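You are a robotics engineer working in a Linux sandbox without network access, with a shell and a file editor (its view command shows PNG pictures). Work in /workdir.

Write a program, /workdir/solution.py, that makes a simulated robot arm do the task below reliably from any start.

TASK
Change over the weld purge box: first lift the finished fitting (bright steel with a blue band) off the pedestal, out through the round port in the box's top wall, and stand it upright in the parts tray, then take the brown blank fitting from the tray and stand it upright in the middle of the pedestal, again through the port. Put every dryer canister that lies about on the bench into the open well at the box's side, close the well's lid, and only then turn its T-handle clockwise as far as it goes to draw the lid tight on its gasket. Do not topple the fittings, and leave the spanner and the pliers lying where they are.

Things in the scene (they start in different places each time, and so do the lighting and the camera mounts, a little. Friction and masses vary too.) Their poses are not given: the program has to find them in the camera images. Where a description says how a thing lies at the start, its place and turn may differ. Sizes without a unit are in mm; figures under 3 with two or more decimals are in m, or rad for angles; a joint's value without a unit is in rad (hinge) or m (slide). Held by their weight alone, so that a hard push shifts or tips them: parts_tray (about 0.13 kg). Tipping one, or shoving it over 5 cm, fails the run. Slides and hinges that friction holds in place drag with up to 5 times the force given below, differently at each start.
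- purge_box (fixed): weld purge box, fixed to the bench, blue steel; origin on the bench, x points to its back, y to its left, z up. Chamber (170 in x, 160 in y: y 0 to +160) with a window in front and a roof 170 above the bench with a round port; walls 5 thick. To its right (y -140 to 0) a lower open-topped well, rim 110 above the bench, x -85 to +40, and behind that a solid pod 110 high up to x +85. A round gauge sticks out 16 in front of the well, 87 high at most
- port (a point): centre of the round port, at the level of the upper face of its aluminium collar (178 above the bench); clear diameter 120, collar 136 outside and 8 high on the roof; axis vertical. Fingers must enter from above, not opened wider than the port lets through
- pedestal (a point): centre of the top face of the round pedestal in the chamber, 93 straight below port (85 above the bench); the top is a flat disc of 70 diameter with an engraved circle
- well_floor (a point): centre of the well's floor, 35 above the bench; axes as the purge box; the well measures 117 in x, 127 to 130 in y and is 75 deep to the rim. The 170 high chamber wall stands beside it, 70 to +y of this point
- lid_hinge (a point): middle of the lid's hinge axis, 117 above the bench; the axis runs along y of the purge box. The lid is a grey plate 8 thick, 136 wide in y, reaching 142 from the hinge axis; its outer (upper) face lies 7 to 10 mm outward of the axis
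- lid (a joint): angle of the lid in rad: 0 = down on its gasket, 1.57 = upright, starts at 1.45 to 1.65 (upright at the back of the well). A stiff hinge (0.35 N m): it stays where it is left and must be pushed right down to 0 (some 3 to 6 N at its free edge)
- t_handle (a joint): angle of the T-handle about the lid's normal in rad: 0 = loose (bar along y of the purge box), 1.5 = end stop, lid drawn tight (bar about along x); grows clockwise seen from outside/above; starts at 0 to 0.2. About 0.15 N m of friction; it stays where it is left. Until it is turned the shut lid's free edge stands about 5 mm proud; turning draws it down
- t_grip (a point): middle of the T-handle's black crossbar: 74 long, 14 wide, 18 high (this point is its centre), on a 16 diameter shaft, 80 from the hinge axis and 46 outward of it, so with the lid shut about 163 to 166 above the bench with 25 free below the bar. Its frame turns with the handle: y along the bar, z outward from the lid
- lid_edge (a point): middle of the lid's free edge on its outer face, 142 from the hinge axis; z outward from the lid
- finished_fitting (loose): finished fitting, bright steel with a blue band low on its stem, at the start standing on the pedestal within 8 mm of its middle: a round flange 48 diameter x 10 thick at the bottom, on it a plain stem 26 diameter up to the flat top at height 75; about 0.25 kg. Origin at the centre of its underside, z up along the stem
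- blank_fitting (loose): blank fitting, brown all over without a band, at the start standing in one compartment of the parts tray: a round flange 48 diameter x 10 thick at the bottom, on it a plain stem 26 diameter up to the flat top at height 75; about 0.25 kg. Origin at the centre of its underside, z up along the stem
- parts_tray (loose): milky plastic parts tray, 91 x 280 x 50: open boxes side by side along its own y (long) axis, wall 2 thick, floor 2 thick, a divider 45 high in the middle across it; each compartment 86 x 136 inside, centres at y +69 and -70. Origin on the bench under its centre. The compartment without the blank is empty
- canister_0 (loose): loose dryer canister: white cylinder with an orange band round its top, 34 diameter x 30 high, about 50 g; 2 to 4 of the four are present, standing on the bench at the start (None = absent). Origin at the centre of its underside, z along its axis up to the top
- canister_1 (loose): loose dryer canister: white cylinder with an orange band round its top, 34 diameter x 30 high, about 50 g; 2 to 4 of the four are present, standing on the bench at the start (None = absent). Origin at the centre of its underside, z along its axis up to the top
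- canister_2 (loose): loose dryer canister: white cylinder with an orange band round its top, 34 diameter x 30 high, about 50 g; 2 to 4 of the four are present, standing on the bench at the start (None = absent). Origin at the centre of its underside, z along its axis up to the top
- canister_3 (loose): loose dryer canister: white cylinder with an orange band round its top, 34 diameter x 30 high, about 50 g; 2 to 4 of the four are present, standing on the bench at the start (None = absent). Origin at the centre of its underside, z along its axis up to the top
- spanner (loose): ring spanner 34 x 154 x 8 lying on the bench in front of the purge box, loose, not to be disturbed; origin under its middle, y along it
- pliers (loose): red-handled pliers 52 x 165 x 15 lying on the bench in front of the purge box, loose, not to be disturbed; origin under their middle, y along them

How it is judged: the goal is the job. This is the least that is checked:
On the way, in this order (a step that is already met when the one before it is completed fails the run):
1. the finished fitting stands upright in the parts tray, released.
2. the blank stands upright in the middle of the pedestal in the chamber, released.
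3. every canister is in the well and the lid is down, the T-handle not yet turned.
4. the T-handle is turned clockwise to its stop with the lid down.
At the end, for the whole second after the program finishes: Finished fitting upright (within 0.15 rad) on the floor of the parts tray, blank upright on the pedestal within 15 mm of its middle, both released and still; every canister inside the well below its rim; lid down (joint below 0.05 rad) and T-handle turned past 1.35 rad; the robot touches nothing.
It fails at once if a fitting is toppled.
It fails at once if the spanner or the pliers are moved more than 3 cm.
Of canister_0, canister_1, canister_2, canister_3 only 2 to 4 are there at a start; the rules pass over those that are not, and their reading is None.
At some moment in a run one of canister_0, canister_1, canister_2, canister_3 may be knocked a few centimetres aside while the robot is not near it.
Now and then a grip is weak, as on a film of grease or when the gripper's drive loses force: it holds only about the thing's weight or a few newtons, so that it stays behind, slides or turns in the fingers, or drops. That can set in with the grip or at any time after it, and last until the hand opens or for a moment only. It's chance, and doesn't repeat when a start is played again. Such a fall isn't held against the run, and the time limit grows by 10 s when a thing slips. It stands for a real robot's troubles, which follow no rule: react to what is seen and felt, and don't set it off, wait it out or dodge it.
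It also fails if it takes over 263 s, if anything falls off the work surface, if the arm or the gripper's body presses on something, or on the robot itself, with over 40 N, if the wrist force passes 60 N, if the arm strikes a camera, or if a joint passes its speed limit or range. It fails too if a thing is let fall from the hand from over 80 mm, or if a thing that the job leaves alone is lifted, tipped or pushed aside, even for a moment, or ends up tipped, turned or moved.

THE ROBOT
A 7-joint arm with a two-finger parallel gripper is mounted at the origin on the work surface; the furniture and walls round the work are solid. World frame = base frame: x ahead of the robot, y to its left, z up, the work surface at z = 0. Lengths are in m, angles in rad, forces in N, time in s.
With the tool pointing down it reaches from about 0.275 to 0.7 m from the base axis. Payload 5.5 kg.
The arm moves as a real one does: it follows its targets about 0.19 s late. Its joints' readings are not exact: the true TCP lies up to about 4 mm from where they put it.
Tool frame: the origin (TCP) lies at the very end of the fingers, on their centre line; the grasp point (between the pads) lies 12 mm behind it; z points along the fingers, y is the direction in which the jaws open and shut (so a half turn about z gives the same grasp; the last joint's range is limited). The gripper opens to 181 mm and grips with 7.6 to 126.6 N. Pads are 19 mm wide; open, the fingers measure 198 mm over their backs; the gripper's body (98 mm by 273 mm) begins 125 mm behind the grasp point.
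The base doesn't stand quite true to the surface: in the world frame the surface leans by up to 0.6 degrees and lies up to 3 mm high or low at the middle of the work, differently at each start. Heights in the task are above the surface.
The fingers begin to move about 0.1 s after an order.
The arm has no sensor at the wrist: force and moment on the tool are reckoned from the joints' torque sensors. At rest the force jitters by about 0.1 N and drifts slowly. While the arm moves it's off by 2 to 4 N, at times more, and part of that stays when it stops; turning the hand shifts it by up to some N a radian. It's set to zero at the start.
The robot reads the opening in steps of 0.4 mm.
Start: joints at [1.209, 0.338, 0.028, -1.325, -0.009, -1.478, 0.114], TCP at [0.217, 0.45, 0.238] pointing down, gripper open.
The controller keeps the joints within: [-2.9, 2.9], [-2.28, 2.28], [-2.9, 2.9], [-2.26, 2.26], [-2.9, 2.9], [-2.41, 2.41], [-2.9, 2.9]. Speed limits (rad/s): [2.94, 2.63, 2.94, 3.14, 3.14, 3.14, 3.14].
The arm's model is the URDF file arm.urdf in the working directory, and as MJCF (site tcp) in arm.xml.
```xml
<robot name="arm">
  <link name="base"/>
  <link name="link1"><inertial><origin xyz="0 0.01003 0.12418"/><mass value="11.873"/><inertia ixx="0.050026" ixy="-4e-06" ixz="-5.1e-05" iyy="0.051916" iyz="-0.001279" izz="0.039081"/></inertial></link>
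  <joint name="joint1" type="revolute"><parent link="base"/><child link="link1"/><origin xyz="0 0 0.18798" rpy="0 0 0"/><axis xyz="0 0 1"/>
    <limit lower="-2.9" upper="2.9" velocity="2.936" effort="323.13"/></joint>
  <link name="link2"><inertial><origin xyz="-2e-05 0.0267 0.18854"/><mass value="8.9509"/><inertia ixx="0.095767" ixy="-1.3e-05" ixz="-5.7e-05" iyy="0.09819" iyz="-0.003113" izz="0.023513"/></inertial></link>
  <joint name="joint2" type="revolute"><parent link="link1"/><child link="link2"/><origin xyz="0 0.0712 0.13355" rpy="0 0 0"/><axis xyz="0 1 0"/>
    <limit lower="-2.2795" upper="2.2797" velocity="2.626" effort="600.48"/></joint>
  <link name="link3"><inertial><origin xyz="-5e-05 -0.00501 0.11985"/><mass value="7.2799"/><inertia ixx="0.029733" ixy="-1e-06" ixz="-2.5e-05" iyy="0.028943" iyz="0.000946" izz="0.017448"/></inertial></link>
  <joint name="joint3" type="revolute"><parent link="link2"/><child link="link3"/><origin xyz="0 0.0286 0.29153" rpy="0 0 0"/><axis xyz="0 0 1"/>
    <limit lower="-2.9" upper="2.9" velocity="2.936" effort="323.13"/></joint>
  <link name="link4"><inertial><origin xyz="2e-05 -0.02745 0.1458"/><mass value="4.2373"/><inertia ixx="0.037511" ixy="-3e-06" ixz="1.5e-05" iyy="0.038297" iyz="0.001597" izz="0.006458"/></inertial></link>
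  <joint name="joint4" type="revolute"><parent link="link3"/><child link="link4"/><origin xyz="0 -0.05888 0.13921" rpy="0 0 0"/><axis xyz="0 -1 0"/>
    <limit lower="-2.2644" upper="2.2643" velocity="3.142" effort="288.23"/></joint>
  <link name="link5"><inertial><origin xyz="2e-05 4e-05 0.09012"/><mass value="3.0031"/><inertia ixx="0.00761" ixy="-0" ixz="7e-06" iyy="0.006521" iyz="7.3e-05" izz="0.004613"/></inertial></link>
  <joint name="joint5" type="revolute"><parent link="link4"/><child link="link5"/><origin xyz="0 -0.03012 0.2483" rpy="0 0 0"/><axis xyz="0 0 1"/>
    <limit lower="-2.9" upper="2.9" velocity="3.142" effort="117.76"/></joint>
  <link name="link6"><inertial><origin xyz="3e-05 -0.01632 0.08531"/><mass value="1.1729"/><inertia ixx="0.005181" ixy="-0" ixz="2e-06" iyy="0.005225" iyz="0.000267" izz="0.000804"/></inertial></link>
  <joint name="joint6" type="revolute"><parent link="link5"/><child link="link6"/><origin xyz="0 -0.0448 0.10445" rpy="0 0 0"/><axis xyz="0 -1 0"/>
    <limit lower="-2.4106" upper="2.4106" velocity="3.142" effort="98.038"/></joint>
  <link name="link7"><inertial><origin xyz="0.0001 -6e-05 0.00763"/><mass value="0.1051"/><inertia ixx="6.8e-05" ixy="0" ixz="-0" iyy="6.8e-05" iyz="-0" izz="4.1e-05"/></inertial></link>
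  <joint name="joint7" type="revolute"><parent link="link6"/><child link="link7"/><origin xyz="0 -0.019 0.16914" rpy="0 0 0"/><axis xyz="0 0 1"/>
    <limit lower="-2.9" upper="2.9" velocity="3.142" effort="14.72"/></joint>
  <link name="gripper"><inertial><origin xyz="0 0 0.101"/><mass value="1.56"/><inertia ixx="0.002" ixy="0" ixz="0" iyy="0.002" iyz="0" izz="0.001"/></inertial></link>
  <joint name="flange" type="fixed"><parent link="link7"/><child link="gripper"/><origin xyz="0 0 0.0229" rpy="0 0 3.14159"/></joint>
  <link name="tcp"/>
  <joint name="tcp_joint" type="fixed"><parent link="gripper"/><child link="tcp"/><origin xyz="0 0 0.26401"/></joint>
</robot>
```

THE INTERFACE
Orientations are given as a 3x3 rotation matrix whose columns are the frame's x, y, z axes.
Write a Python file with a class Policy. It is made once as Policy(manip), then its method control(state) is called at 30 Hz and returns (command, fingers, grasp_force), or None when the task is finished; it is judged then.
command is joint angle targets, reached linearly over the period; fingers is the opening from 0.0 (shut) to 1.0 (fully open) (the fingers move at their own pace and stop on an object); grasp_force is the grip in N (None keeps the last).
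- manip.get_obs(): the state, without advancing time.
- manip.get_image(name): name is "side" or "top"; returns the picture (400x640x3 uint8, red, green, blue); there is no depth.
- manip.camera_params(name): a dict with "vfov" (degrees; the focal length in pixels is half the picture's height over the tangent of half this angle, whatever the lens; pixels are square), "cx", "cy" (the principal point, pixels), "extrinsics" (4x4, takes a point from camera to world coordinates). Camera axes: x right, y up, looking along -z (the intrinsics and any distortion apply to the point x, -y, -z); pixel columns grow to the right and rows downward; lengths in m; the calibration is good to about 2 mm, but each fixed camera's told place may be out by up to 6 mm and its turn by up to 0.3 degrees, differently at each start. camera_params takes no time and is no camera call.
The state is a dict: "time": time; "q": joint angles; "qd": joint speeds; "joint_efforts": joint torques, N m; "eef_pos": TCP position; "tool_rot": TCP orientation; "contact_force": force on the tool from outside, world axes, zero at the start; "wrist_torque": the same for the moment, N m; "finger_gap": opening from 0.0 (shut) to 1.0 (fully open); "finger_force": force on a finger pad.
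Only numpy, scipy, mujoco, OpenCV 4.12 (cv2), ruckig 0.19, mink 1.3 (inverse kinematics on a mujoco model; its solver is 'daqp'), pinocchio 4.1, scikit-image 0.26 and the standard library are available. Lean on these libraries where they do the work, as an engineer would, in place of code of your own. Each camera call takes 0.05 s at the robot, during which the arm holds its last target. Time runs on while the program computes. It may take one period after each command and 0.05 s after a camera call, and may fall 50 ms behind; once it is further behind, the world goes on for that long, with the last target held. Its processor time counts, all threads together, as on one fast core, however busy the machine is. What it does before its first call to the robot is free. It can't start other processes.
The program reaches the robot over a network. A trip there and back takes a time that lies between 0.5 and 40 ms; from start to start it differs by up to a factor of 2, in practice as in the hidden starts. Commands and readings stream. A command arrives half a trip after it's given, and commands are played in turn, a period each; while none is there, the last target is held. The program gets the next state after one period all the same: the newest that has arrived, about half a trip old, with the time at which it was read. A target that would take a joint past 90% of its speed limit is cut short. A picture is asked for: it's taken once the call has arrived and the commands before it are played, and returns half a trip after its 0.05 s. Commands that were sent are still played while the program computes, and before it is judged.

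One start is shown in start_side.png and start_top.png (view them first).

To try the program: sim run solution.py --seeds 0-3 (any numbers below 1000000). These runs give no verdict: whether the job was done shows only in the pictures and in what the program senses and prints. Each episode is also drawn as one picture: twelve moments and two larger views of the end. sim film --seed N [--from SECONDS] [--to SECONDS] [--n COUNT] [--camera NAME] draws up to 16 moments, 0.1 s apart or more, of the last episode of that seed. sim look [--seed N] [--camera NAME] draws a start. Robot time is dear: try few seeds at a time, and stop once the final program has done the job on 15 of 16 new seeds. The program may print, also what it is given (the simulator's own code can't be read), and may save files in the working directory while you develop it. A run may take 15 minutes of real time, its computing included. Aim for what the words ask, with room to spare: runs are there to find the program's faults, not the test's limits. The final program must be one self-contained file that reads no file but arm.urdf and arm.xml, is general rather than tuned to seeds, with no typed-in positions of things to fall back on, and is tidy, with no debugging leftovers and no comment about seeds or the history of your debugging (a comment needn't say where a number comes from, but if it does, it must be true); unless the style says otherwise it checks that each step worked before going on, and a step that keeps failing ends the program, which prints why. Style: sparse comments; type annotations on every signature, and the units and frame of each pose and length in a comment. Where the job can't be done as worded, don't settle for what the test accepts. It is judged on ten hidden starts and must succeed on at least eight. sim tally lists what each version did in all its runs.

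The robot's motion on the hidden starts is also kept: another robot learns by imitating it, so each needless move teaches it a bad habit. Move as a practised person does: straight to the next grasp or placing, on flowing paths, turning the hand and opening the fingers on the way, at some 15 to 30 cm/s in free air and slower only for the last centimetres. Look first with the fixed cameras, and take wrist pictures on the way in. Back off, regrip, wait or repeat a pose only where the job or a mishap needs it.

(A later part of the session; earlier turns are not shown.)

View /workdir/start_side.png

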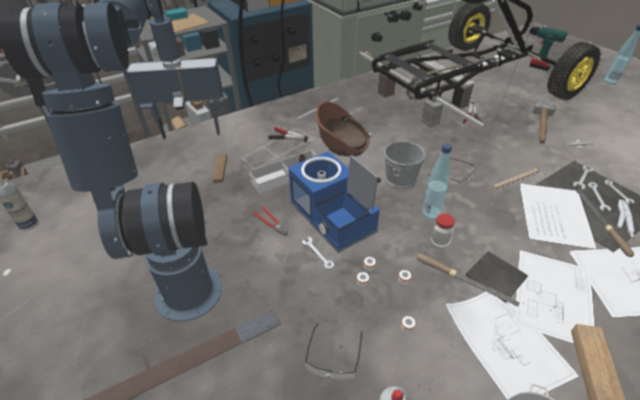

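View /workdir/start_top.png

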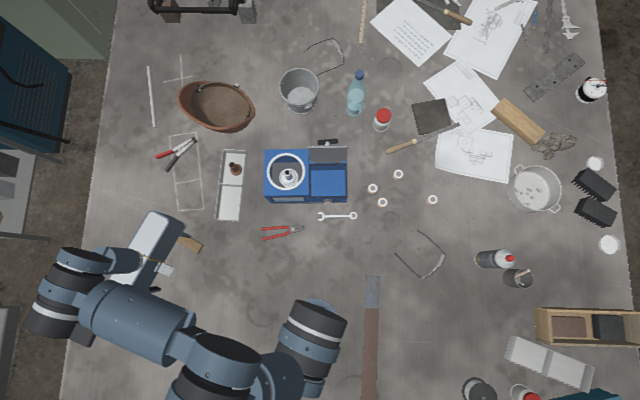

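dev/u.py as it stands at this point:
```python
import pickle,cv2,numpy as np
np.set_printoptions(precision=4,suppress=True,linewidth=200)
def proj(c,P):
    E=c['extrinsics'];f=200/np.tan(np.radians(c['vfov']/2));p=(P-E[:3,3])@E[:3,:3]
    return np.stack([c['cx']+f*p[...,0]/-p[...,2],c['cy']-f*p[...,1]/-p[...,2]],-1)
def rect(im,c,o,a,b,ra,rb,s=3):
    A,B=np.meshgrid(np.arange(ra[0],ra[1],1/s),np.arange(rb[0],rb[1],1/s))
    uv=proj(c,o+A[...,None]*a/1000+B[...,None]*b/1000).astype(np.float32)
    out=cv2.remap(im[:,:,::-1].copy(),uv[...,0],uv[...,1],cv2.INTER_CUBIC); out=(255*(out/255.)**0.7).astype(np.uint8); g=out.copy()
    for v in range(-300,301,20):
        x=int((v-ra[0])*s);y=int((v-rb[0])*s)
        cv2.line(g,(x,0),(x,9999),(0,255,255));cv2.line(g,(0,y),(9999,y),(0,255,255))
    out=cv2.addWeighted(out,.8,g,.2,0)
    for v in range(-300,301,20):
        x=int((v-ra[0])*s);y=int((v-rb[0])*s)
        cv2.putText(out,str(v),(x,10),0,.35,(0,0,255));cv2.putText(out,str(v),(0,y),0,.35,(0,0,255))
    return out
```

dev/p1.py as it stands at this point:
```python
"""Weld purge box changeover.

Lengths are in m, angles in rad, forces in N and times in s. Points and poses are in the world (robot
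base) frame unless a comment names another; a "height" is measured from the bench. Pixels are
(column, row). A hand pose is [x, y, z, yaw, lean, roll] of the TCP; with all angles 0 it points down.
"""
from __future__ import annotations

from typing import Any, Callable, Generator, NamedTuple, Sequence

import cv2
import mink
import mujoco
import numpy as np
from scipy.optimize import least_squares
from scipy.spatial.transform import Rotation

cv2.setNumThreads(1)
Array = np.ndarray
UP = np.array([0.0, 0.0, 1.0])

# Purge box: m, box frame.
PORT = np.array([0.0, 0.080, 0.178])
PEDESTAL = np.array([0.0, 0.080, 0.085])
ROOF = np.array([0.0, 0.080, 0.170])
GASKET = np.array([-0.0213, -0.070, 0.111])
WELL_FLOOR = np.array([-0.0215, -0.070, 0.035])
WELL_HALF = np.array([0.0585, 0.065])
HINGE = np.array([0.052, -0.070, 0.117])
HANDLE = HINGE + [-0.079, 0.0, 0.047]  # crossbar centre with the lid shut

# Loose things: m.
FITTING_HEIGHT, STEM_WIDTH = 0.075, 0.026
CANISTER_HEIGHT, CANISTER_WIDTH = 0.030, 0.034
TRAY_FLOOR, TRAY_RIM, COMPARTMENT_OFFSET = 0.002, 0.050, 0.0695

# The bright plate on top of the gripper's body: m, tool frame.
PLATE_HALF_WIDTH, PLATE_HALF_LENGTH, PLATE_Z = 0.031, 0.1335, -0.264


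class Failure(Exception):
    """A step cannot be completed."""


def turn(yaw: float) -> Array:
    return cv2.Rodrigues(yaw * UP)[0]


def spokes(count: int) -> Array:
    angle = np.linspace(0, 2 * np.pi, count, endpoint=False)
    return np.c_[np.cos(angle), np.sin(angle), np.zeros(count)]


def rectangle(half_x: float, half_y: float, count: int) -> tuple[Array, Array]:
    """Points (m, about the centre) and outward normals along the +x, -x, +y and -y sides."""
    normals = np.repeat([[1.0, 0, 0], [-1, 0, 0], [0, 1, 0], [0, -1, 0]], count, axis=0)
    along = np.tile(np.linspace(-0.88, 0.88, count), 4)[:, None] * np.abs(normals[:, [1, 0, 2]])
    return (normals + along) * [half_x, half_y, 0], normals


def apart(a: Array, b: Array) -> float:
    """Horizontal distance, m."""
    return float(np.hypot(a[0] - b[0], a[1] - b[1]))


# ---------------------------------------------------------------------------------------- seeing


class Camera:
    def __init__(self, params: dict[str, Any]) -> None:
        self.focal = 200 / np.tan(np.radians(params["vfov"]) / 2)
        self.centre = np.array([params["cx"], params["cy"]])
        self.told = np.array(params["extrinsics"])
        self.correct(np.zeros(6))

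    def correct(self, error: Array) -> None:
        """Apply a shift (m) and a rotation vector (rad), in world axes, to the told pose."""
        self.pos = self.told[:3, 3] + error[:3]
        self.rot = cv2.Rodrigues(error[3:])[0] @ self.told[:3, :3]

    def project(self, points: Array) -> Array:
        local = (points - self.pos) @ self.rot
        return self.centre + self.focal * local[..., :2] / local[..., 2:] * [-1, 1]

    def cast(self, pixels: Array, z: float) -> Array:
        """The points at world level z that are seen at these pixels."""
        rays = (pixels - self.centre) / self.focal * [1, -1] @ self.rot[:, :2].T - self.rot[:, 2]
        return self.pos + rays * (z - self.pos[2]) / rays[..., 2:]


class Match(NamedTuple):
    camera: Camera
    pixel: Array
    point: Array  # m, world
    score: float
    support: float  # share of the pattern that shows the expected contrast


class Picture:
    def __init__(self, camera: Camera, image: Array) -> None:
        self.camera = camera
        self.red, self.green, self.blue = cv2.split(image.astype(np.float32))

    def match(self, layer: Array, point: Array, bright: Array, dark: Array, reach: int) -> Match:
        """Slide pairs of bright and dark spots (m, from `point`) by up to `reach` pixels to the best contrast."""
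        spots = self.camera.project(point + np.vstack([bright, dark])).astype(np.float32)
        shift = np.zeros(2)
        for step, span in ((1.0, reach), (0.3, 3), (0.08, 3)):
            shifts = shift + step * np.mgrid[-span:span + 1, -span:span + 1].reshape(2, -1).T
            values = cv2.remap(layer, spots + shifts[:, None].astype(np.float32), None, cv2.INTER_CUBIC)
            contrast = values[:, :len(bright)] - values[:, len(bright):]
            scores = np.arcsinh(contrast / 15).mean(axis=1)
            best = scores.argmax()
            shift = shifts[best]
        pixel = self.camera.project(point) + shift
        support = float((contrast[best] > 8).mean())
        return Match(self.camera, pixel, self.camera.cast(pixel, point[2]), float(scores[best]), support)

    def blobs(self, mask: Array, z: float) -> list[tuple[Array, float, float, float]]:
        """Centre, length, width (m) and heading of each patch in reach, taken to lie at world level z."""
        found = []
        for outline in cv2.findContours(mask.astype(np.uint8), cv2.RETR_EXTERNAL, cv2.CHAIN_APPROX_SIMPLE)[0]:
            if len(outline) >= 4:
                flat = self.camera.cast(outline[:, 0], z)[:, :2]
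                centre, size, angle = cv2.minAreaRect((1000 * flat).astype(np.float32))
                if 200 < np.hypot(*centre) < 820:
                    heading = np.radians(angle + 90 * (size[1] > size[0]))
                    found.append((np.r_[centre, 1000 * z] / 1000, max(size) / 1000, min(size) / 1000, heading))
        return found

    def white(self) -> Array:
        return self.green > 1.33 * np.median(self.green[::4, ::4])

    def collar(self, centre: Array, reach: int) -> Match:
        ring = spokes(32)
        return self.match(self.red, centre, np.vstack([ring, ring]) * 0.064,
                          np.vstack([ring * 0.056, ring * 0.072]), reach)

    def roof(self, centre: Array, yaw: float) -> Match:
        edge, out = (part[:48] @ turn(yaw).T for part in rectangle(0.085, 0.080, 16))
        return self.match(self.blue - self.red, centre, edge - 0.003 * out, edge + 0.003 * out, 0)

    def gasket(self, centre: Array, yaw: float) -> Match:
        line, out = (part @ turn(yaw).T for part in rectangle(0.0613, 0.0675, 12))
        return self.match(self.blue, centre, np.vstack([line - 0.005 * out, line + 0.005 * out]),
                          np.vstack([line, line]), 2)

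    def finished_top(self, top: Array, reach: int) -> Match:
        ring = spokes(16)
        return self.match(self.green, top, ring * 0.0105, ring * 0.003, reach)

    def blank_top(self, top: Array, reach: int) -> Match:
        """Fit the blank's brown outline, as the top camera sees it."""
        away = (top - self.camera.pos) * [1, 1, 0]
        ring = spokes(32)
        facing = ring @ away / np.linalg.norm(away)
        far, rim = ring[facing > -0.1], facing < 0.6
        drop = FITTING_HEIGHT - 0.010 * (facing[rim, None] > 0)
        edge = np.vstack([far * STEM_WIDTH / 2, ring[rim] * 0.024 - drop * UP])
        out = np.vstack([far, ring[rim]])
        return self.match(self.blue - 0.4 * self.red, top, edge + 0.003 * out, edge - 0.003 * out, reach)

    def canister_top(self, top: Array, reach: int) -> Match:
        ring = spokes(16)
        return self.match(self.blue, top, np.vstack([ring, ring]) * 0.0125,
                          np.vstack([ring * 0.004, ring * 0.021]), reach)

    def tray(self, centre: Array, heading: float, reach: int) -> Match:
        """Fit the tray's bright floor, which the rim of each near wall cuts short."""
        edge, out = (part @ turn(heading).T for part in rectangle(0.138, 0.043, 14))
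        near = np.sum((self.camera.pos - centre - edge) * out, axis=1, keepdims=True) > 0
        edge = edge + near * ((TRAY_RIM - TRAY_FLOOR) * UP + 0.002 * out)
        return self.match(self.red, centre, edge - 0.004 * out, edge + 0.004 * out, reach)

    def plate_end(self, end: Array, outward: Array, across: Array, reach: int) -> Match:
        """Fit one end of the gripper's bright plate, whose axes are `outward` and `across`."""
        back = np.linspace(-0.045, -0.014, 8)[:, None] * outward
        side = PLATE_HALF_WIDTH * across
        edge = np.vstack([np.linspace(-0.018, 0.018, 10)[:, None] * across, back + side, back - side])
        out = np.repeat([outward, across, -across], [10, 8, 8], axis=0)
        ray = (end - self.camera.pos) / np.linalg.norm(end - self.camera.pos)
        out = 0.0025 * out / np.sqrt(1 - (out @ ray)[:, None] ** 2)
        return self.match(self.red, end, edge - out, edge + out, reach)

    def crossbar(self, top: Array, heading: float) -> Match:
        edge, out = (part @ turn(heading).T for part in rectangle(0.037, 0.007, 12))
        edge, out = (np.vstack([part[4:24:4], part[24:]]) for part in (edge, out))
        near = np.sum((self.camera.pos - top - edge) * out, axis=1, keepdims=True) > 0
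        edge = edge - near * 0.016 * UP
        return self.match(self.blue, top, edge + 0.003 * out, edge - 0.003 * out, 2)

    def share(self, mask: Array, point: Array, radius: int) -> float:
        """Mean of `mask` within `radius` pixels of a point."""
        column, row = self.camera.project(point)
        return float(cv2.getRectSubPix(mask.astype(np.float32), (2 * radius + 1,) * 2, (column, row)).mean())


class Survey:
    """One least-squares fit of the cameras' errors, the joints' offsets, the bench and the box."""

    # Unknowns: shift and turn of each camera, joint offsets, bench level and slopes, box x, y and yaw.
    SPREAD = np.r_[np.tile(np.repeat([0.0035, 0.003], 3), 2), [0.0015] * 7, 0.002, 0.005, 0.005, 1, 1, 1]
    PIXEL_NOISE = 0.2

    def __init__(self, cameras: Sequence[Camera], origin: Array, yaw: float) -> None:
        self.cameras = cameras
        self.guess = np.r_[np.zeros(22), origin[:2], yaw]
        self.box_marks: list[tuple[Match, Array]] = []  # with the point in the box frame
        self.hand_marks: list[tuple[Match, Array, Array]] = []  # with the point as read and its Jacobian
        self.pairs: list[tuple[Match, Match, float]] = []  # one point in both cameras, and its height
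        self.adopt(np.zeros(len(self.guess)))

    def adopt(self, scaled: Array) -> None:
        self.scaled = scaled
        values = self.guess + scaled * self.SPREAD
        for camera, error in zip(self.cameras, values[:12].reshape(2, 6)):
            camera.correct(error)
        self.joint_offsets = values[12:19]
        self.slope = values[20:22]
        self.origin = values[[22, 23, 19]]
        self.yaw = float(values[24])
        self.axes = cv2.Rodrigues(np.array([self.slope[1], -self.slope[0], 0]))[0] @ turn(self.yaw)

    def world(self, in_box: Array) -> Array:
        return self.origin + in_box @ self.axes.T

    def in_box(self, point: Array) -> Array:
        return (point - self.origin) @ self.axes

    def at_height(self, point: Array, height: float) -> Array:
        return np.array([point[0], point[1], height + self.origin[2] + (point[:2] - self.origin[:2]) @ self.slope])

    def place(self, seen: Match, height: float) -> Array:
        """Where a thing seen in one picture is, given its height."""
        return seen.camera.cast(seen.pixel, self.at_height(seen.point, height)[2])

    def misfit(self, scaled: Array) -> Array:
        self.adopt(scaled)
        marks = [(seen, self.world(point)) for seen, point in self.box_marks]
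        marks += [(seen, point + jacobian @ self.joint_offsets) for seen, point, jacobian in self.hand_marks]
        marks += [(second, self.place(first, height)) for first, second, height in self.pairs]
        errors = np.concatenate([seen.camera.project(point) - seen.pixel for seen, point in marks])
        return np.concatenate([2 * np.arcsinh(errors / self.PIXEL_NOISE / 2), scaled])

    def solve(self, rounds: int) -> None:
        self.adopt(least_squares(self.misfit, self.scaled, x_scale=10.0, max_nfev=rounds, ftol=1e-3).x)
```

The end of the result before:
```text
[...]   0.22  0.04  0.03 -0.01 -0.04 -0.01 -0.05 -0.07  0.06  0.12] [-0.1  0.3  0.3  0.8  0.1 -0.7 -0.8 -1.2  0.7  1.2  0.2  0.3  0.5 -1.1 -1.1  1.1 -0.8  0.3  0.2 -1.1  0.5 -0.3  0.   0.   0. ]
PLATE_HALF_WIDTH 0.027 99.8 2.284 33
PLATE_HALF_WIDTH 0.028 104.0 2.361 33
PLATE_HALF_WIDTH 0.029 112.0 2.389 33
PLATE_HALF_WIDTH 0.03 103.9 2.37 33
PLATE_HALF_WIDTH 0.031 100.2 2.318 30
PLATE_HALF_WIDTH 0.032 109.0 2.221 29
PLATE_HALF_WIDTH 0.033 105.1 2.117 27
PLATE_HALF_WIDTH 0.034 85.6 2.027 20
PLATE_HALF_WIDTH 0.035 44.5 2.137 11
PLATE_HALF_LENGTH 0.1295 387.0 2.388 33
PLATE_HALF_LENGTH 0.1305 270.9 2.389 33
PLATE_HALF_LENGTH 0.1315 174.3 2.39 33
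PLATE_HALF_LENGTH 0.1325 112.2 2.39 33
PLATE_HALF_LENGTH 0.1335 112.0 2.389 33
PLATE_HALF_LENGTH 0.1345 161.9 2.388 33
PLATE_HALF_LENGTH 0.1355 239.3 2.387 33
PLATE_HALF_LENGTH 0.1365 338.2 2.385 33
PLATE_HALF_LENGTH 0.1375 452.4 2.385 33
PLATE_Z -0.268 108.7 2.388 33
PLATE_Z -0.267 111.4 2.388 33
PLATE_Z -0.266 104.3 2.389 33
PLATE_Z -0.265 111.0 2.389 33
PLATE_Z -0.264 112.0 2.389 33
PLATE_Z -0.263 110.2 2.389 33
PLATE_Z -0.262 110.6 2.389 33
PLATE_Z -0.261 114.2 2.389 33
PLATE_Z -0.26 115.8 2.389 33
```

```bash
cd /workdir/dev; sed -i 's/0.031, 0.1335, -0.264/0.029, 0.133, -0.2655/' p1.py
python3 - <<'E'
s=open('p1.py').read()
s=s.replace('''    def collar(self''','''    def orange(self) -> Array:
        balance = np.median(self.red[::4, ::4] / (self.blue[::4, ::4] + 1))
        return self.red > 1.15 * balance * self.blue

    def standing_canisters(self, z: float) -> list[Match]:
        """White rings with an orange fringe, in reach, whose tops are at about world level z."""
        discs = cv2.morphologyEx(self.white().astype(np.uint8), cv2.MORPH_CLOSE,
                                 cv2.getStructuringElement(cv2.MORPH_ELLIPSE, (9, 9)))
        depth = cv2.distanceTransform(discs, cv2.DIST_L2, 3)
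        peaks = (depth > 2.5) & (depth < 10) & (depth >= cv2.dilate(depth, np.ones((5, 5))))
        orange = self.orange().astype(np.float32)
        found: list[Match] = []
        for point in self.camera.cast(cv2.connectedComponentsWithStats(peaks.astype(np.uint8))[3][1:], z):
            if REACH[0] < np.hypot(*point[:2]) < REACH[1]:
                seen = self.canister_top(point, 3)
                if (seen.support > 0.85 and seen.score > 1.5 and self.share(orange, seen.point, 7) > 0.01
                        and all(apart(seen.point, other.point) > 0.02 for other in found)):
                    found.append(seen)
        return found

    def collar(self''')
s=s.replace("if 200 < np.hypot(*centre) < 820:","if REACH[0] < np.hypot(*centre) / 1000 < REACH[1]:")
s=s.replace('''UP = np.array([0.0, 0.0, 1.0])
''','''Steps = Generator[None, None, Any]  # yields once per control period
UP = np.array([0.0, 0.0, 1.0])
PERIOD = 1 / 30
REACH = (0.22, 0.82)  # m from the base axis: where things are looked for
TRIES = 4
''')
s=s.replace('''

class Failure''','''FULL_OPENING = 0.181  # m

# Grips: height of the TCP over the thing's underside and opening of the fingers, m.
FITTING_GRIP, FITTING_OPENING = 0.036, 0.048
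CANISTER_GRIP, CANISTER_OPENING = 0.013, 0.054

# Places in the well: x, y (m, box frame) and the roll that keeps the finger carriage off the chamber.
SLOTS = np.array([[-0.051, -0.045, 0.12], [-0.051, -0.097, 0.0], [-0.008, -0.045, 0.12], [-0.008, -0.097, 0.0]])

# What the hand must clear: lowest and highest corner (m, box frame) of chamber, well, open lid and handle.
BOX_BLOCKS = np.array([[[-0.085, 0.0, 0.0], [0.085, 0.160, 0.178]],
                       [[-0.101, -0.140, 0.0], [0.085, 0.0, 0.113]],
                       [[0.034, -0.138, 0.110], [0.073, 0.0, 0.260]],
                       [[0.060, -0.108, 0.178], [0.115, -0.032, 0.217]]])

FAST, CARRY, NEAR, CREEP = 0.30, 0.25, 0.09, 0.02  # m/s


class Failure''')
open('p1.py','w').write(s)
E
cat > p2.py <<'E'


def find_box(top: Picture, side: Picture) -> Survey:
    patches = top.blobs((top.blue > 1.7 * top.red) & (top.blue > 1.3 * top.green), ROOF[2])
    if not patches:
        raise Failure("the purge box is not in sight")
    middle = max(patches, key=lambda patch: patch[1] * patch[2])[0]
    port = top.collar(top.collar(middle + PORT - ROOF, 36).point, 1).point
    yaw = 0.0
    for step in (0.08, 0.01):
        yaw = max(yaw + step * np.arange(-8, 9), key=lambda angle: top.roof(port + ROOF - PORT, angle).score)
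    survey = Survey([top.camera, side.camera], port - turn(yaw) @ PORT, yaw)
    for picture in (top, side):
        collar = picture.collar(port, 9)
        if collar.support < 0.7:
            raise Failure("the port's collar is not in sight")
        gasket = picture.gasket(collar.point + turn(yaw) @ (GASKET - PORT), yaw)
        survey.box_marks += [(collar, PORT), (gasket, GASKET)]
    return survey


def find_tray(top: Picture, bench: float) -> tuple[Match, float, Match]:
    """The tray's floor, its heading and the top of the blank in it; `bench` is a world level."""
    floors = top.blobs(cv2.morphologyEx(top.white().astype(np.uint8), cv2.MORPH_OPEN, np.ones((3, 3))),
                       bench + TRAY_FLOOR)
    options = []
    for spot, length, width, _ in top.blobs((top.red > 1.35 * top.blue) & (top.red < 2.2 * top.green), bench + 0.02):
        if width < 0.022 or length > 0.08:
            continue
        for centre, _, floor_width, heading in floors:
            if 0.04 < floor_width < 0.10 and apart(centre, spot) < 0.22:
                for offset in (-COMPARTMENT_OFFSET, 0.0, COMPARTMENT_OFFSET):
                    tray = top.tray(centre + offset * turn(heading)[:, 0], heading, 5)
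                    if np.all(np.abs((spot - tray.point) @ turn(heading))[:2] < [0.138, 0.043]):
                        options.append((tray, heading, spot))
    if not options:
        raise Failure("the tray with the blank is not in sight")
    tray, heading, spot = max(options, key=lambda option: option[0].score)
    heading = max(heading + 0.012 * np.arange(-5, 6), key=lambda angle: top.tray(tray.point, angle, 1).score)
    blank = top.blank_top(np.r_[spot[:2], bench + TRAY_FLOOR + FITTING_HEIGHT], 4)
    return top.tray(tray.point, heading, 1), (heading + np.pi / 2) % np.pi - np.pi / 2, blank


# ---------------------------------------------------------------------------------------- moving


class Via(NamedTuple):
    pose: Array
    speed: float  # m/s on the way to this pose
    rounding: float = 0.0  # m before and after this pose over which the corner is rounded


def pose(point: Array, yaw: float, lean: float = 0.0, roll: float = 0.0) -> Array:
    return np.r_[point, yaw, lean, roll]


def raised(hand: Array, rise: float) -> Array:
    return hand + [0, 0, rise, 0, 0, 0]


def at_level(hand: Array, z: float) -> Array:
    return raised(hand, z - hand[2])


def tool_axes(hand: Array) -> Array:
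    """Lean tips the hand's body towards the tool's -x, roll towards its +y."""
    return Rotation.from_euler("ZYX", [hand[3], -hand[4], np.pi + hand[5]]).as_matrix()


def trajectory(start: Array, vias: Sequence[Via]) -> Array:
    """Hand poses, one per period, along a path with rounded corners that starts and ends at rest."""
    acceleration = 0.9  # m/s^2
    metric = np.array([1, 1, 1, 0.14, 0.14, 0.14])  # m per m and m per rad
    corners = [start] + [via.pose for via in vias]
    roundings = [0.0] + [via.rounding for via in vias[:-1]] + [0.0]
    part = np.linspace(0, 1, 25)[1:, None]
    points, limits = [start[None]], [[0.0]]
    for i, via in enumerate(vias):
        leg = corners[i + 1] - corners[i]
        room = max(np.linalg.norm(leg[:3]), roundings[i] + roundings[i + 1], 1e-6)
        first, last = corners[i] + leg * roundings[i] / room, via.pose - leg * roundings[i + 1] / room
        points.append((1 - part) ** 2 * points[-1][-1] + 2 * part * (1 - part) * corners[i] + part ** 2 * first)
        points.append(first + part * (last - first))
        limits += [np.linspace(vias[max(i - 1, 0)].speed, via.speed, len(part)), np.full(len(part), via.speed)]
    path, speed = np.vstack(points), np.concatenate(limits)
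    keep = np.r_[True, np.linalg.norm(np.diff(path, axis=0) * metric, axis=1) > 1e-7]
    path, speed = path[keep], speed[keep]
    if len(path) < 3:
        return corners[-1][None]
    moves = np.diff(path, axis=0) * metric
    step = np.linalg.norm(moves, axis=1)
    bend = np.linalg.norm(np.diff(moves / step[:, None], axis=0), axis=1) / (step[1:] + step[:-1]) * 2
    speed[1:-1] = np.minimum(speed[1:-1], np.sqrt(1.5 * acceleration / (bend + 1e-9)))
    speed[-1] = 0.0
    gain = 2 * acceleration * np.r_[0, np.cumsum(step)]
    squared = np.minimum(np.minimum.accumulate(speed ** 2 - gain) + gain,
                         np.minimum.accumulate((speed ** 2 + gain)[::-1])[::-1] - gain)
    speed = np.sqrt(np.maximum(squared, 1e-8))
    times = np.r_[0, np.cumsum(2 * step / (speed[1:] + speed[:-1]))]
    ticks = np.arange(PERIOD, times[-1] + PERIOD, PERIOD)
    return np.column_stack([np.interp(ticks, times, column) for column in path.T])


def hand_outline(opening: float) -> Array:
    """Points (m, tool frame) on the fingers, their carriages, the body's underside and its bracket."""
    half = opening / 2
    parts = [((-0.010, 0, 0.010), (half, half + 0.009), (0, -0.03)),
             ((-0.014, 0.014), (half + 0.014,), (-0.065, -0.10)),
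             ((-0.016, 0.016), (half, half + 0.045), (-0.122,)),
             ((-0.049, 0, 0.049), np.linspace(0, 0.137, 8), (-0.137, -0.20)),
             ((-0.068,), (0.016,), (-0.137,))]
    points = np.vstack([np.stack(np.meshgrid(*part), -1).reshape(-1, 3) for part in parts])
    return np.vstack([points, points * [1, -1, 1]])


class Arm:
    def __init__(self) -> None:
        self.model = mujoco.MjModel.from_xml_path("arm.xml")
        self.goal = mink.Configuration(self.model)
        self.sensed = mink.Configuration(self.model)
        self.reach_task = mink.FrameTask("tcp", "site", 1.0, 0.5)
        self.elbow_task = mink.PostureTask(self.model, cost=np.array([0, 0, 0.01, 0, 0, 0, 0]), gain=0.02)
        self.elbow_task.set_target(np.zeros(7))
        self.limits = [mink.ConfigurationLimit(self.model)]
        self.offsets = np.zeros(7)  # true joint angles less their readings
        self.target = np.zeros(6)
        self.opening, self.grip_force = FULL_OPENING, 20.0
        self.force = np.zeros(3)
        self.state: dict[str, Any] = {}

    @property
    def gap(self) -> float:
        return self.state["finger_gap"] * FULL_OPENING

    @property
    def position(self) -> Array:
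        return self.sensed.data.site_xpos[0].copy()

    @property
    def axes(self) -> Array:
        return self.sensed.data.site_xmat[0].reshape(3, 3).copy()

    @property
    def yaw(self) -> float:
        return float(np.arctan2(self.axes[1, 0], self.axes[0, 0]))

    def sense(self, state: dict[str, Any]) -> None:
        self.sensed.update(state["q"] + self.offsets)
        if not self.state:
            self.goal.update(self.sensed.q)
            self.target = pose(self.position, self.yaw)
        self.state = state
        self.force = np.array(state["contact_force"])

    def set_offsets(self, offsets: Array) -> None:
        """Take on new joint offsets without moving."""
        for configuration in (self.goal, self.sensed):
            configuration.update(configuration.q + offsets - self.offsets)
        self.offsets = offsets
        self.target = np.r_[self.goal.data.site_xpos[0], self.target[3:]]

    def jacobian(self, point: Array) -> Array:
        jacobian = np.zeros((3, 7))
        mujoco.mj_jac(self.model, self.sensed.data, jacobian, None, point, self.model.site_bodyid[0])
        return jacobian

    def command(self) -> tuple[Array, float, float]:
        return self.goal.q - self.offsets, self.opening / FULL_OPENING, self.grip_force

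    def aim(self, hand: Array) -> None:
        self.target = hand.copy()
        rotation = mink.SO3.from_matrix(tool_axes(hand))
        self.reach_task.set_target(mink.SE3.from_rotation_and_translation(rotation, hand[:3]))
        for _ in range(2):
            step = mink.solve_ik(self.goal, [self.reach_task, self.elbow_task], 1.0, "daqp", 1e-5, limits=self.limits)
            self.goal.integrate_inplace(step, 1.0)

    def move(self, vias: Sequence[Via], until: Callable[[], bool] | None = None, limit: float = 14.0) -> Steps:
        """Follow a path. Returns "done", "until", or "blocked" when the force grows by `limit`."""
        allowed = min(np.linalg.norm(self.force), 30.0) + limit
        path = trajectory(self.target, vias)
        for tick in range(len(path) + 20):
            if np.linalg.norm(self.force) > allowed:
                self.hold()
                return "blocked"
            if until is not None and until():
                return "until"
            if tick >= len(path) and np.linalg.norm(self.position - self.target[:3]) < 0.002:
                break
            self.aim(path[min(tick, len(path) - 1)])
            yield
        return "done"

    def hold(self) -> None:
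        """Stay where the hand is, not where it was heading."""
        self.aim(np.r_[self.position, self.target[3:]])

    def fingers_at_rest(self) -> Steps:
        gaps = [self.gap]
        while len(gaps) < 40 and (len(gaps) < 4 or abs(gaps[-1] - gaps[-4]) > 0.0005):
            yield
            gaps.append(self.gap)

    def release(self, opening: float) -> Steps:
        free = min(self.gap + 0.006, opening - 0.002)
        self.opening = opening
        for _ in range(30):
            yield
            if self.gap > free:
                break


# ------------------------------------------------------------------------------------------ job


class Canister(NamedTuple):
    seen: Match
    height: float  # m, of the point that was seen
    heading: float | None = None  # of its axis when it lies on its side


class Policy:
    def __init__(self, manip: Any) -> None:
        self.arm = Arm()
        self.manip = manip
        self.cameras = {name: Camera(manip.camera_params(name)) for name in ("top", "side")}
        self.survey: Survey
        self.first_view: Picture
        self.loose: list[Canister] = []
        self.free_slots = list(SLOTS)
        self.steps = self.job()

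    def control(self, state: dict[str, Any]) -> tuple[Array, float, float] | None:
        self.arm.sense(state)
        try:
            next(self.steps)
        except StopIteration:
            print("Changeover complete.")
            return None
        except Failure as failure:
            print(f"Stopped: {failure}.")
            return None
        return self.arm.command()

    def report(self, mishap: str) -> None:
        print(f"{self.arm.state['time']:.1f} s: {mishap}")

    def job(self) -> Steps:
        finished = self.survey_scene()
        survey = self.survey
        tray, heading, blank = find_tray(self.first_view, survey.origin[2])
        along = turn(heading)[:, 0]
        to_empty = -np.sign((blank.point - tray.point) @ along) * COMPARTMENT_OFFSET * along
        yaw = heading + np.pi / 2
        yield from self.move_fitting("finished fitting", finished, PEDESTAL[2], yaw, PORT[2] + 0.04,
                                     lambda: survey.place(tray, TRAY_FLOOR) + to_empty)
        yield from self.move_fitting("blank", blank, TRAY_FLOOR, yaw, FITTING_HEIGHT + 0.035,
                                     lambda: survey.world(PEDESTAL))
        yield from self.stow_canisters()
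        yield from self.close_lid()
        yield from self.tighten_handle()

    # Looking

    def picture(self, name: str) -> Picture:
        picture = Picture(self.cameras[name], self.manip.get_image(name))
        self.arm.sense(self.manip.get_obs())
        return picture

    def mark_hand(self, picture: Picture, reach: int) -> None:
        axes = self.arm.axes
        for sign in (1, -1):
            end = self.arm.position + axes @ [0, sign * PLATE_HALF_LENGTH, PLATE_Z]
            seen = picture.plate_end(end, sign * axes[:, 1], axes[:, 0], reach)
            if seen.support > 0.95 and seen.score > 1.6:
                jacobian = self.arm.jacobian(end)
                self.survey.hand_marks.append((seen, end - jacobian @ self.arm.offsets, jacobian))

    def survey_scene(self) -> Match:
        """Tie both cameras to the box, the bench and the hand. Returns the finished fitting's top."""
        top, side = self.picture("top"), self.picture("side")
        self.first_view = top
        survey = self.survey = find_box(top, side)
        for seen in top.standing_canisters(CANISTER_HEIGHT):
            self.loose.append(Canister(seen, CANISTER_HEIGHT))
            second = side.canister_top(seen.point, 7)
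            if second.support > 0.9:
                survey.pairs.append((seen, second, CANISTER_HEIGHT))
        for picture in (top, side):
            self.mark_hand(picture, 7)
        survey.solve(15)
        self.arm.set_offsets(survey.joint_offsets)
        finished = top.finished_top(survey.world(PEDESTAL + FITTING_HEIGHT * UP), 3)
        if finished.support < 0.8:
            raise Failure("no finished fitting is seen on the pedestal")
        return finished

    def grip(self, force: float) -> Steps:
        """Close the fingers, and refine the survey on the resting hand while they move."""
        self.arm.opening, self.arm.grip_force = 0.0, force
        yield
        yield
        for name in self.cameras:
            self.mark_hand(self.picture(name), 2)
        self.survey.solve(3)
        self.arm.set_offsets(self.survey.joint_offsets)
        yield from self.arm.fingers_at_rest()

    def level(self, height: float) -> float:
        return self.survey.origin[2] + height

    def box_pose(self, in_box: Array, yaw: float = 0.0, lean: float = 0.0, roll: float = 0.0) -> Array:
        return pose(self.survey.world(in_box), self.survey.yaw + yaw, lean, roll)

    # Fittings

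    def move_fitting(self, name: str, top: Match, floor: float, yaw: float, approach: float,
                     destination: Callable[[], Array]) -> Steps:
        """Take a fitting that stands at height `floor`, coming in at height `approach`, and stand it elsewhere."""
        arm = self.arm
        for _ in range(TRIES):
            point = self.survey.place(top, floor + FITTING_HEIGHT)
            grasp = pose(point + (FITTING_GRIP - FITTING_HEIGHT) * UP, yaw)
            above = self.level(approach)
            arm.opening = FITTING_OPENING
            vias = [Via(at_level(arm.target, above), CARRY, 0.03)] if arm.target[2] < above else []
            vias += [Via(at_level(grasp, above), FAST, 0.03), Via(grasp, 1.5 * NEAR)]
            if (yield from arm.move(vias)) == "done":
                yield from self.grip(22.0)
                if abs(arm.gap - STEM_WIDTH) < 0.004 and (yield from self.carry_fitting(destination(), yaw)):
                    yield from arm.release(FITTING_OPENING)
                    return
            self.report(f"lost hold of the {name}")
            yield from arm.release(FITTING_OPENING)
        raise Failure(f"the {name} could not be moved")

    def carry_fitting(self, destination: Array, yaw: float) -> Steps:
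        """Returns whether the fitting was felt to stand at `destination` while still in the fingers."""
        arm = self.arm
        rest = pose(destination + FITTING_GRIP * UP, yaw)
        above = self.level(PORT[2] + FITTING_HEIGHT + 0.012)
        loads: list[float] = []

        def lost_or_landed() -> bool:
            loads.append(arm.force[2])
            low = apart(arm.position, rest) < 0.01 and arm.position[2] < rest[2] + FITTING_HEIGHT - FITTING_GRIP
            return arm.gap < STEM_WIDTH - 0.005 or (low and loads[-1] > np.median(loads[-15:]) + 4.0)

        outcome = yield from arm.move(
            [Via(at_level(arm.target, above), CARRY, 0.05), Via(at_level(rest, above), CARRY, 0.05),
             Via(raised(rest, 0.035), CARRY), Via(raised(rest, 0.005), NEAR), Via(raised(rest, -0.008), CREEP)],
            lost_or_landed)
        arm.hold()
        return outcome != "done" and arm.gap > STEM_WIDTH - 0.005 and apart(arm.position, rest) < 0.01

    # Canisters

    def foot(self, canister: Canister) -> Array:
        return self.survey.place(canister.seen, canister.height) - canister.height * UP

    def standing(self, picture: Picture) -> list[Canister]:
        """The canisters seen standing on the bench."""
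        found = []
        for seen in picture.standing_canisters(self.level(CANISTER_HEIGHT)):
            at_rim = self.survey.in_box(self.survey.place(seen, GASKET[2]))
            if np.any(np.abs(at_rim - GASKET)[:2] > WELL_HALF):
                found.append(Canister(seen, CANISTER_HEIGHT))
        return found

    def merged(self, first: list[Canister], second: list[Canister]) -> list[Canister]:
        return first + [b for b in second if all(apart(self.foot(a), self.foot(b)) > 0.02 for a in first)]

    def canister_grasp(self, canister: Canister) -> Array:
        """The hand pose that clears the box and the other canisters with the least turning."""
        survey = self.survey
        point = self.foot(canister) + CANISTER_GRIP * UP
        others = [self.foot(other) for other in self.loose if other is not canister]
        yaws = survey.yaw + np.radians(np.arange(-100, 101, 10))
        if canister.heading is not None:
            yaws = canister.heading % (np.pi / 2) + np.pi / 2 * np.arange(-2, 2)
        outline = hand_outline(CANISTER_OPENING)

        def cost(hand: Array) -> float:
            points = point + outline @ tool_axes(hand).T
            local = survey.in_box(points)[:, None]
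            room = np.maximum(BOX_BLOCKS[:, 0] - local, local - BOX_BLOCKS[:, 1]).max(axis=2).min()
            tips = points[outline[:, 2] == 0, :2]
            for other in others:
                room = min(room, np.linalg.norm(tips - other[:2], axis=1).min() - CANISTER_WIDTH / 2)
            turning = abs(hand[3] - survey.yaw) + 0.8 * abs(hand[3] - self.arm.target[3])
            return 600 * max(0.012 - room, 0.0) + turning + 4 * hand[4]

        return min((pose(point, yaw, lean) for yaw in yaws for lean in (0.1, 0.25)), key=cost)

    def beside_well(self, inside: Array, outside: Array) -> Array:
        """The point between the well and the bench where a carried canister is clear of rim and lid."""
        a, b = self.survey.in_box(inside[:3]), self.survey.in_box(outside[:3])
        part = min(1.0, (a[1] + 0.19) / max(a[1] - b[1], 1e-3))
        x, y, _ = a + part * (b - a)
        return self.survey.world(np.array([min(x, 0.0), y, 0.162]))

    def way_to_canister(self, grasp: Array) -> list[Via]:
        here = self.arm.target
        local = self.survey.in_box(here[:3])
        over_box = abs(local[0]) < 0.12 and local[1] > -0.17
        if local[1] > -0.02:
            above = self.level(PORT[2] + 0.04)
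            turned = (here[3] + grasp[3]) / 2 - self.survey.yaw
            past_lid = self.box_pose(np.array([min(-0.025, self.survey.in_box(grasp[:3])[0] / 2), -0.16, 0.20]), turned)
            vias = [Via(at_level(here, max(above, here[2])), CARRY, 0.03), Via(past_lid, FAST, 0.05)]
        elif over_box:
            vias = [Via(at_level(here, self.level(0.162)), CARRY, 0.035),
                    Via(np.r_[self.beside_well(here, grasp), (2 * here[3:] + grasp[3:]) / 3], FAST, 0.05)]
        else:
            vias = [Via(at_level(here, max(self.level(0.07), here[2])), CARRY, 0.02)]
        near_box = self.survey.in_box(grasp[:3])[1] > -0.29
        hover = self.level(0.162 if near_box else 0.11)
        return vias + [Via(at_level(grasp, hover), FAST, 0.05), Via(raised(grasp, 0.03), CARRY), Via(grasp, NEAR)]

    def pick_canister(self, canister: Canister) -> Steps:
        """Returns whether it is in the fingers. A glance on the way in tells if it has been knocked aside."""
        arm = self.arm
        grasp = self.canister_grasp(canister)
        glanced = False

        def has_moved() -> bool:
            nonlocal glanced
            if arm.position[2] > self.level(0.12) or apart(arm.position, self.survey.world(WELL_FLOOR)) > 0.1:
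                arm.opening = CANISTER_OPENING
            if glanced or np.linalg.norm(arm.target[:3] - grasp[:3]) > 0.09:
                return False
            glanced = True
            now = self.standing(self.picture("side"))
            gone = all(apart(self.foot(other), grasp) > 0.005 for other in now)
            return gone and any(all(apart(self.foot(a), self.foot(b)) > 0.005 for b in self.loose) for a in now)

        outcome = yield from arm.move(self.way_to_canister(grasp), has_moved)
        if outcome != "done":
            self.report("a canister has moved" if outcome == "until" else "blocked on the way to a canister")
            if outcome == "blocked":
                yield from arm.move([Via(raised(arm.target, 0.08), CARRY)])
            return False
        yield from self.grip(15.0)
        return True

    def put_in_well(self) -> Steps:
        """Returns whether the canister was still held when it was let go inside the well."""
        arm = self.arm
        x, y, roll = self.free_slots[0]
        start = arm.target
        rest = self.box_pose(np.array([x, y, WELL_FLOOR[2] + CANISTER_GRIP + 0.001 + 0.017 * roll]), 0.0, 0.1, roll)
        near_box = self.survey.in_box(start[:3])[1] > -0.29
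        outcome = yield from arm.move(
            [Via(at_level(start, self.level(0.162 if near_box else 0.11)), CARRY, 0.05),
             Via(np.r_[self.beside_well(rest, start), (start[3:] + 2 * rest[3:]) / 3], FAST, 0.05),
             Via(at_level(rest, self.level(0.162)), FAST, 0.035), Via(raised(rest, 0.04), 0.18), Via(rest, NEAR)],
            lambda: arm.gap < 0.024, limit=9.0)
        held = outcome != "until"
        inside = apart(arm.position, rest) < 0.01 and arm.position[2] < rest[2] + 0.04
        if held and inside:
            self.free_slots.pop(0)
            arm.opening = arm.gap + 0.006
            yield
            return True
        self.report("blocked on the way to the well" if held else "lost hold of a canister")
        if held:
            raise Failure("the way into the well is blocked")
        arm.opening = CANISTER_OPENING
        yield from arm.move([Via(at_level(arm.target, max(arm.target[2], self.level(0.11))), CARRY)])
        return False

    def stow_canisters(self) -> Steps:
        left = len(self.loose)
        mishaps = 0
        while mishaps < 2 * TRIES:
            self.loose = self.merged(self.standing(self.picture("top")), self.standing(self.picture("side")))
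            if len(self.loose) < left:
                yield from self.search_for_canisters()
            left = len(self.loose)
            if not left:
                return
            canister = min(self.loose, key=lambda one: apart(self.foot(one), self.arm.target))
            if (yield from self.pick_canister(canister)) and (yield from self.put_in_well()):
                left -= 1
            else:
                mishaps += 1
        raise Failure("the canisters could not all be put into the well")

    def search_for_canisters(self) -> Steps:
        """Move the arm out of the view, then find what is on the bench and which places in the well are free."""
        arm, survey = self.arm, self.survey
        self.report("looking for a missing canister")
        lookout = self.box_pose(np.array([-0.06, 0.20, 0.29]))
        yield from arm.move([Via(at_level(arm.target, lookout[2]), CARRY, 0.03), Via(lookout, FAST)])
        top = self.picture("top")
        self.loose = self.merged(self.standing(top), self.standing(self.picture("side")))

    # Lid and handle

    def lid_contact(self, angle: float) -> Array:
        """The hand pose whose closed fingertips bear on the lid's outer face, near its free edge."""
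        radius, outward, finger = 0.124, 0.008, 0.007  # m
        c, s = np.cos(angle), np.sin(angle)
        return self.box_pose(HINGE + [outward * s - radius * c + finger, 0, radius * s + outward * c], np.pi / 2)

    def close_lid(self) -> Steps:
        arm = self.arm
        behind, shut = self.lid_contact(1.77), self.lid_contact(0.0)
        over = self.level(0.288)
        start = arm.target
        loads: list[float] = []

        def seated() -> bool:
            if arm.position[2] > self.level(0.10):
                arm.opening, arm.grip_force = 0.0, 60.0
            loads.append(arm.force[2])
            return arm.position[2] < shut[2] + 0.02 and loads[-1] > 25.0

        outcome = yield from arm.move(
            [Via(at_level(start, max(start[2], self.level(0.15))), CARRY, 0.02),
             Via(np.r_[start[:2], over, (start[3:] + 2 * behind[3:]) / 3], FAST, 0.03),
             Via(at_level(behind, over), FAST, 0.022), Via(behind, CARRY, 0.012)]
            + [Via(self.lid_contact(angle), 0.07 if angle > 1.3 else 0.15, 0.01) for angle in np.linspace(1.6, 0.1, 11)]
            + [Via(raised(shut, -0.006), CREEP)], seated, limit=38.0)
        print("lid", outcome, self.survey.in_box(arm.position), arm.force)

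    def tighten_handle(self) -> Steps:
        arm = self.arm
        grasp = self.box_pose(HANDLE - 0.004 * UP, np.pi / 2 - 0.1)
        above = grasp[2] + 0.035
        lifted = arm.position[2] + 0.005

        def open_on_the_way() -> bool:
            if arm.position[2] > lifted:
                arm.opening = 0.034
            return False

        outcome = yield from arm.move([Via(at_level(arm.target, above), CARRY, 0.018),
                                       Via(at_level(grasp, above), CARRY, 0.018), Via(grasp, NEAR)], open_on_the_way)
        rest = arm.force.copy()
        yield from self.grip(80.0)
        for hand in trajectory(arm.target, [Via(arm.target - [0, 0, 0, 1.3, 0, 0], 0.14), Via(arm.target - [0, 0, 0, 1.55, 0, 0], 0.03)]):
            load = arm.force - rest
            arm.aim(np.r_[arm.target[:3] + 0.0003 * PERIOD * (load - np.clip(load, -3, 3)), hand[3:]])
            yield
        for _ in range(12):
            yield
        yield from arm.release(0.034)
        yield from arm.move([Via(raised(arm.target, 0.09), CARRY)])
        self.picture("side"); self.picture("top")
E
cat > wrap.py <<'E'


import pickle as _pk
class _M:
    def __init__(s,m,f): s.m=m;s.f=f
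    def get_obs(s): return s.m.get_obs()
    def camera_params(s,n): return s.m.camera_params(n)
    def get_image(s,n):
        im=s.m.get_image(n);_pk.dump(('im',n,s.m.get_obs(),im),s.f);return im
_P=Policy
class Policy(_P):
    def __init__(s,m):
        cams={n:m.camera_params(n) for n in('top','side')}
        tag='%08d'%(abs(hash(float(cams['top']['extrinsics'][0][3])))%10**8);print('TAG',tag)
        s._f=open('/workdir/data/r_%s.pkl'%tag,'wb');_pk.dump(('cams',cams),s._f)
        super().__init__(_M(m,s._f))
    def control(s,st):
        r=super().control(st)
        g=s.steps;names=[]
        while g is not None: names.append(g.__name__);g=g.gi_yieldfrom
        _pk.dump(('st',st,names[1:],s.survey.in_box(s.arm.position),s.survey.in_box(s.arm.target[:3]),s.arm.yaw-s.survey.yaw,s.arm.target[3]-s.survey.yaw,s.arm.opening,s.survey.guess+s.survey.scaled*s.survey.SPREAD,r),s._f);s._f.flush()
        return r
E
cat > go.sh <<'E'
#!/bin/bash
cd /workdir; cat solution.py ${2:-/dev/null} dev/wrap.py > dev/logged.py; sim run dev/logged.py --seeds $1 > dev/log; grep -v -e TAG -e 'printed:' dev/log
python3 - <<'P'
import re,os
for s,g in re.findall(r'seed (\d+):.*?TAG (\d+)',open('dev/log').read(),re.S): os.rename(f'data/r_{g}.pkl',f'data/run{s}.pkl')
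P
E
cat > show.py <<'E'
import sys;sys.path.insert(0,'/workdir/dev')
from u import *
def load(s):
    f=open(f'/workdir/data/run{s}.pkl','rb');o=[]
    while 1:
        try:o.append(pickle.load(f))
        except Exception:return o
if __name__=='__main__':
  L=[r for r in load(sys.argv[1]) if r[0]=='st'];a=[float(x) for x in sys.argv[2:]]
  for i,r in enumerate(L):
    st=r[1]
    if (a and a[0]<=st['time']<=a[1] and i%a[2]==0) or (not a and (i==len(L)-1 or L[i+1][2]!=r[2])):
        print('%.2f'%st['time'],'/'.join(r[2][-2:]),(r[3]*1e3).round(1),(r[4]*1e3).round(1),'yaw %.3f %.3f'%r[5:7],'F',st['contact_force'].round(1),'Tz %.2f gap %.1f ff %.1f'%(st['wrist_torque'][2],st['finger_gap']*181,st['finger_force']))
E
chmod +x go.sh; cat p1.py p2.py > ../solution.py; cd ..; time dev/go.sh 3; python3 dev/show.py 3
```

```text
seed 3: ran (43.74 s, 0.1 s of it while the program computed)
  peaks (forces smoothed over 0.04 s; joint_speed as a share of its limit): {'wrist_N': 47.94, 'joint_speed': 0.45}
    lid done [-0.06485061 -0.07055151  0.12182049] [-4.28966031  1.75404187  8.62653856]
    Changeover complete.
seed 3 drawn, picture: /workdir/pics/film_17_3.png
1 run
2.80 move_fitting/move [ -3.1  80.1 122.9] [ -3.5  79.6 121. ] yaw 1.558 1.556 F [-1.3 -0.8 -1.6] Tz 0.05 gap 48.2 ff 0.0
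2.87 move_fitting/grip [ -3.   79.9 122.4] [ -3.5  79.6 121. ] yaw 1.557 1.556 F [-1.  -0.8 -1.1] Tz 0.04 gap 48.2 ff 0.0
3.18 grip/fingers_at_rest [ -3.2  79.6 122.1] [ -3.6  79.5 121.6] yaw 1.556 1.556 F [-1.5 -1.1  8. ] Tz 0.00 gap 25.4 ff 22.0
6.32 carry_fitting/move [-132.8  273.1   39.4] [-133.1  272.7   34.1] yaw 1.557 1.556 F [-0.2  0.4 -3.4] Tz 0.01 gap 25.4 ff 22.0
6.52 move_fitting/release [-132.6  273.7   38.4] [-132.8  273.2   39.1] yaw 1.557 1.556 F [0.3 1.3 1.1] Tz 0.03 gap 28.8 ff 0.0
8.22 move_fitting/move [  1.7 269.   40.5] [  2.7 268.5  38. ] yaw 1.557 1.556 F [-1.1 -0.9 -2.8] Tz 0.03 gap 48.2 ff 0.0
8.28 move_fitting/grip [  2.2 269.1  39.3] [  2.7 268.5  38. ] yaw 1.557 1.556 F [-0.8 -0.6 -2.1] Tz 0.03 gap 48.2 ff 0.0
8.59 grip/fingers_at_rest [  2.7 269.3  38.8] [  2.6 268.3  38.1] yaw 1.558 1.557 F [-0.9 -0.6  0.1] Tz 0.03 gap 25.4 ff 22.0
11.59 carry_fitting/move [  0.5  79.7 121.5] [  0.1  79.9 116. ] yaw 1.558 1.557 F [-1.7 -0.  -3.6] Tz 0.07 gap 25.4 ff 22.0
11.79 move_fitting/release [  0.9  79.5 120.3] [  0.4  79.7 120.9] yaw 1.557 1.557 F [-0.9  0.8 -0.3] Tz 0.07 gap 28.8 ff 0.0
15.28 pick_canister/move [ -56.4 -411.6   15.9] [ -56.3 -411.6   13. ] yaw -0.002 0.000 F [ 0.1 -1.9 -0.9] Tz -0.10 gap 53.9 ff 0.0
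15.34 pick_canister/grip [ -56.4 -411.4   14.3] [ -56.3 -411.6   13. ] yaw -0.002 0.000 F [ 0.3 -2.  -0.7] Tz -0.09 gap 53.9 ff 0.0
15.66 grip/fingers_at_rest [ -56.2 -411.5   15.5] [ -56.8 -411.9   15.1] yaw -0.001 -0.000 F [ 0.2 -1.8  4. ] Tz -0.09 gap 33.0 ff 15.0
18.46 put_in_well/move [-51.5 -44.2  53.2] [-51. -45.  51.] yaw 0.002 0.000 F [-1.  -1.1 10.1] Tz -0.04 gap 33.0 ff 15.0
18.49 stow_canisters/put_in_well [-51.2 -44.1  52.5] [-51.2 -44.1  52.5] yaw 0.001 0.000 F [-1.3  1.2 15.6] Tz 0.03 gap 33.0 ff 15.0
21.58 pick_canister/move [  75.6 -437.4   15.2] [  76.  -437.3   13. ] yaw 0.000 0.000 F [ 0.2 -2.5 -1.7] Tz -0.12 gap 53.9 ff 0.0
21.65 pick_canister/grip [  75.9 -437.5   14.1] [  76.  -437.3   13. ] yaw 0.001 0.000 F [ 0.2 -2.7 -1.2] Tz -0.11 gap 53.9 ff 0.0
21.97 grip/fingers_at_rest [  76.6 -437.5   13. ] [  76.3 -437.    12.2] yaw 0.001 0.000 F [-0.1 -2.4  1.8] Tz -0.11 gap 33.0 ff 15.0
24.77 put_in_well/move [-51.8 -97.2  51.3] [-51. -97.  49.] yaw -0.001 0.000 F [-0.1 -2.6 -2.4] Tz -0.13 gap 33.0 ff 15.0
24.80 stow_canisters/put_in_well [-51.8 -97.1  50.4] [-51. -97.  49.] yaw -0.001 0.000 F [-0.  -2.5 -2.8] Tz -0.11 gap 33.0 ff 15.0
27.83 pick_canister/move [ -71.6 -487.6   15.2] [ -72.  -488.1   13. ] yaw 0.001 0.000 F [ 0.  -3.6 -1.7] Tz -0.18 gap 53.9 ff 0.0
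27.90 pick_canister/grip [ -71.6 -487.7   14.1] [ -72.  -488.1   13. ] yaw 0.001 0.000 F [ 0.2 -3.8 -1.1] Tz -0.18 gap 53.9 ff 0.0
28.22 grip/fingers_at_rest [ -71.2 -488.3   13.7] [ -71.8 -488.3   13.1] yaw 0.000 -0.000 F [-0.1 -3.3  2.1] Tz -0.16 gap 33.0 ff 15.0
31.28 put_in_well/move [ -8.5 -44.1  53.3] [ -8. -45.  51.] yaw 0.001 0.000 F [-0.  -1.9 -2.5] Tz -0.09 gap 33.0 ff 15.0
31.32 stow_canisters/put_in_well [ -8.5 -44.2  52.4] [ -8. -45.  51.] yaw 0.001 0.000 F [-1.5  0.1  8. ] Tz -0.00 gap 33.0 ff 15.0
36.33 close_lid/move [-64.9 -70.6 121.8] [-65. -70. 119.] yaw 1.572 1.571 F [-4.3  1.7  8.5] Tz 0.02 gap 0.4 ff 4.5
37.63 tighten_handle/move [-27.3 -69.5 162.3] [-27. -70. 160.] yaw 1.471 1.471 F [ 0.4 -0.1 -1.6] Tz -0.02 gap 34.1 ff 0.0
37.70 tighten_handle/grip [-26.8 -69.4 161.7] [-27. -70. 160.] yaw 1.471 1.471 F [ 0.  -0.5 -1.6] Tz 0.01 gap 34.1 ff 0.0
38.02 grip/fingers_at_rest [-30.2 -69.8 159.9] [-26.8 -70.  160.1] yaw 1.470 1.471 F [-18.    0.4  15.3] Tz -0.04 gap 13.7 ff 79.7
41.05 tighten_handle [-32.1 -67.9 159.1] [-31.5 -67.8 162.4] yaw -0.071 -0.079 F [-4.9 16.2 -1.5] Tz 2.21 gap 14.0 ff 87.5
41.25 tighten_handle/release [-32.  -68.4 159.2] [-31.5 -67.8 162.4] yaw -0.078 -0.079 F [ 0.  -4.6 -1. ] Tz -0.09 gap 17.8 ff 0.6
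42.25 tighten_handle/move [-32.1 -67.5 250.4] [-31.3 -67.9 252.4] yaw -0.078 -0.079 F [ 0.3 -3.3 -2.4] Tz -0.13 gap 34.1 ff 0.0
42.28  [-31.8 -67.8 251.6] [-31.3 -67.9 252.4] yaw -0.079 -0.079 F [ 0.1 -3.3 -2.3] Tz -0.13 gap 34.1 ff 0.0

real	0m48.455s
user	0m0.045s
sys	0m0.006s
```

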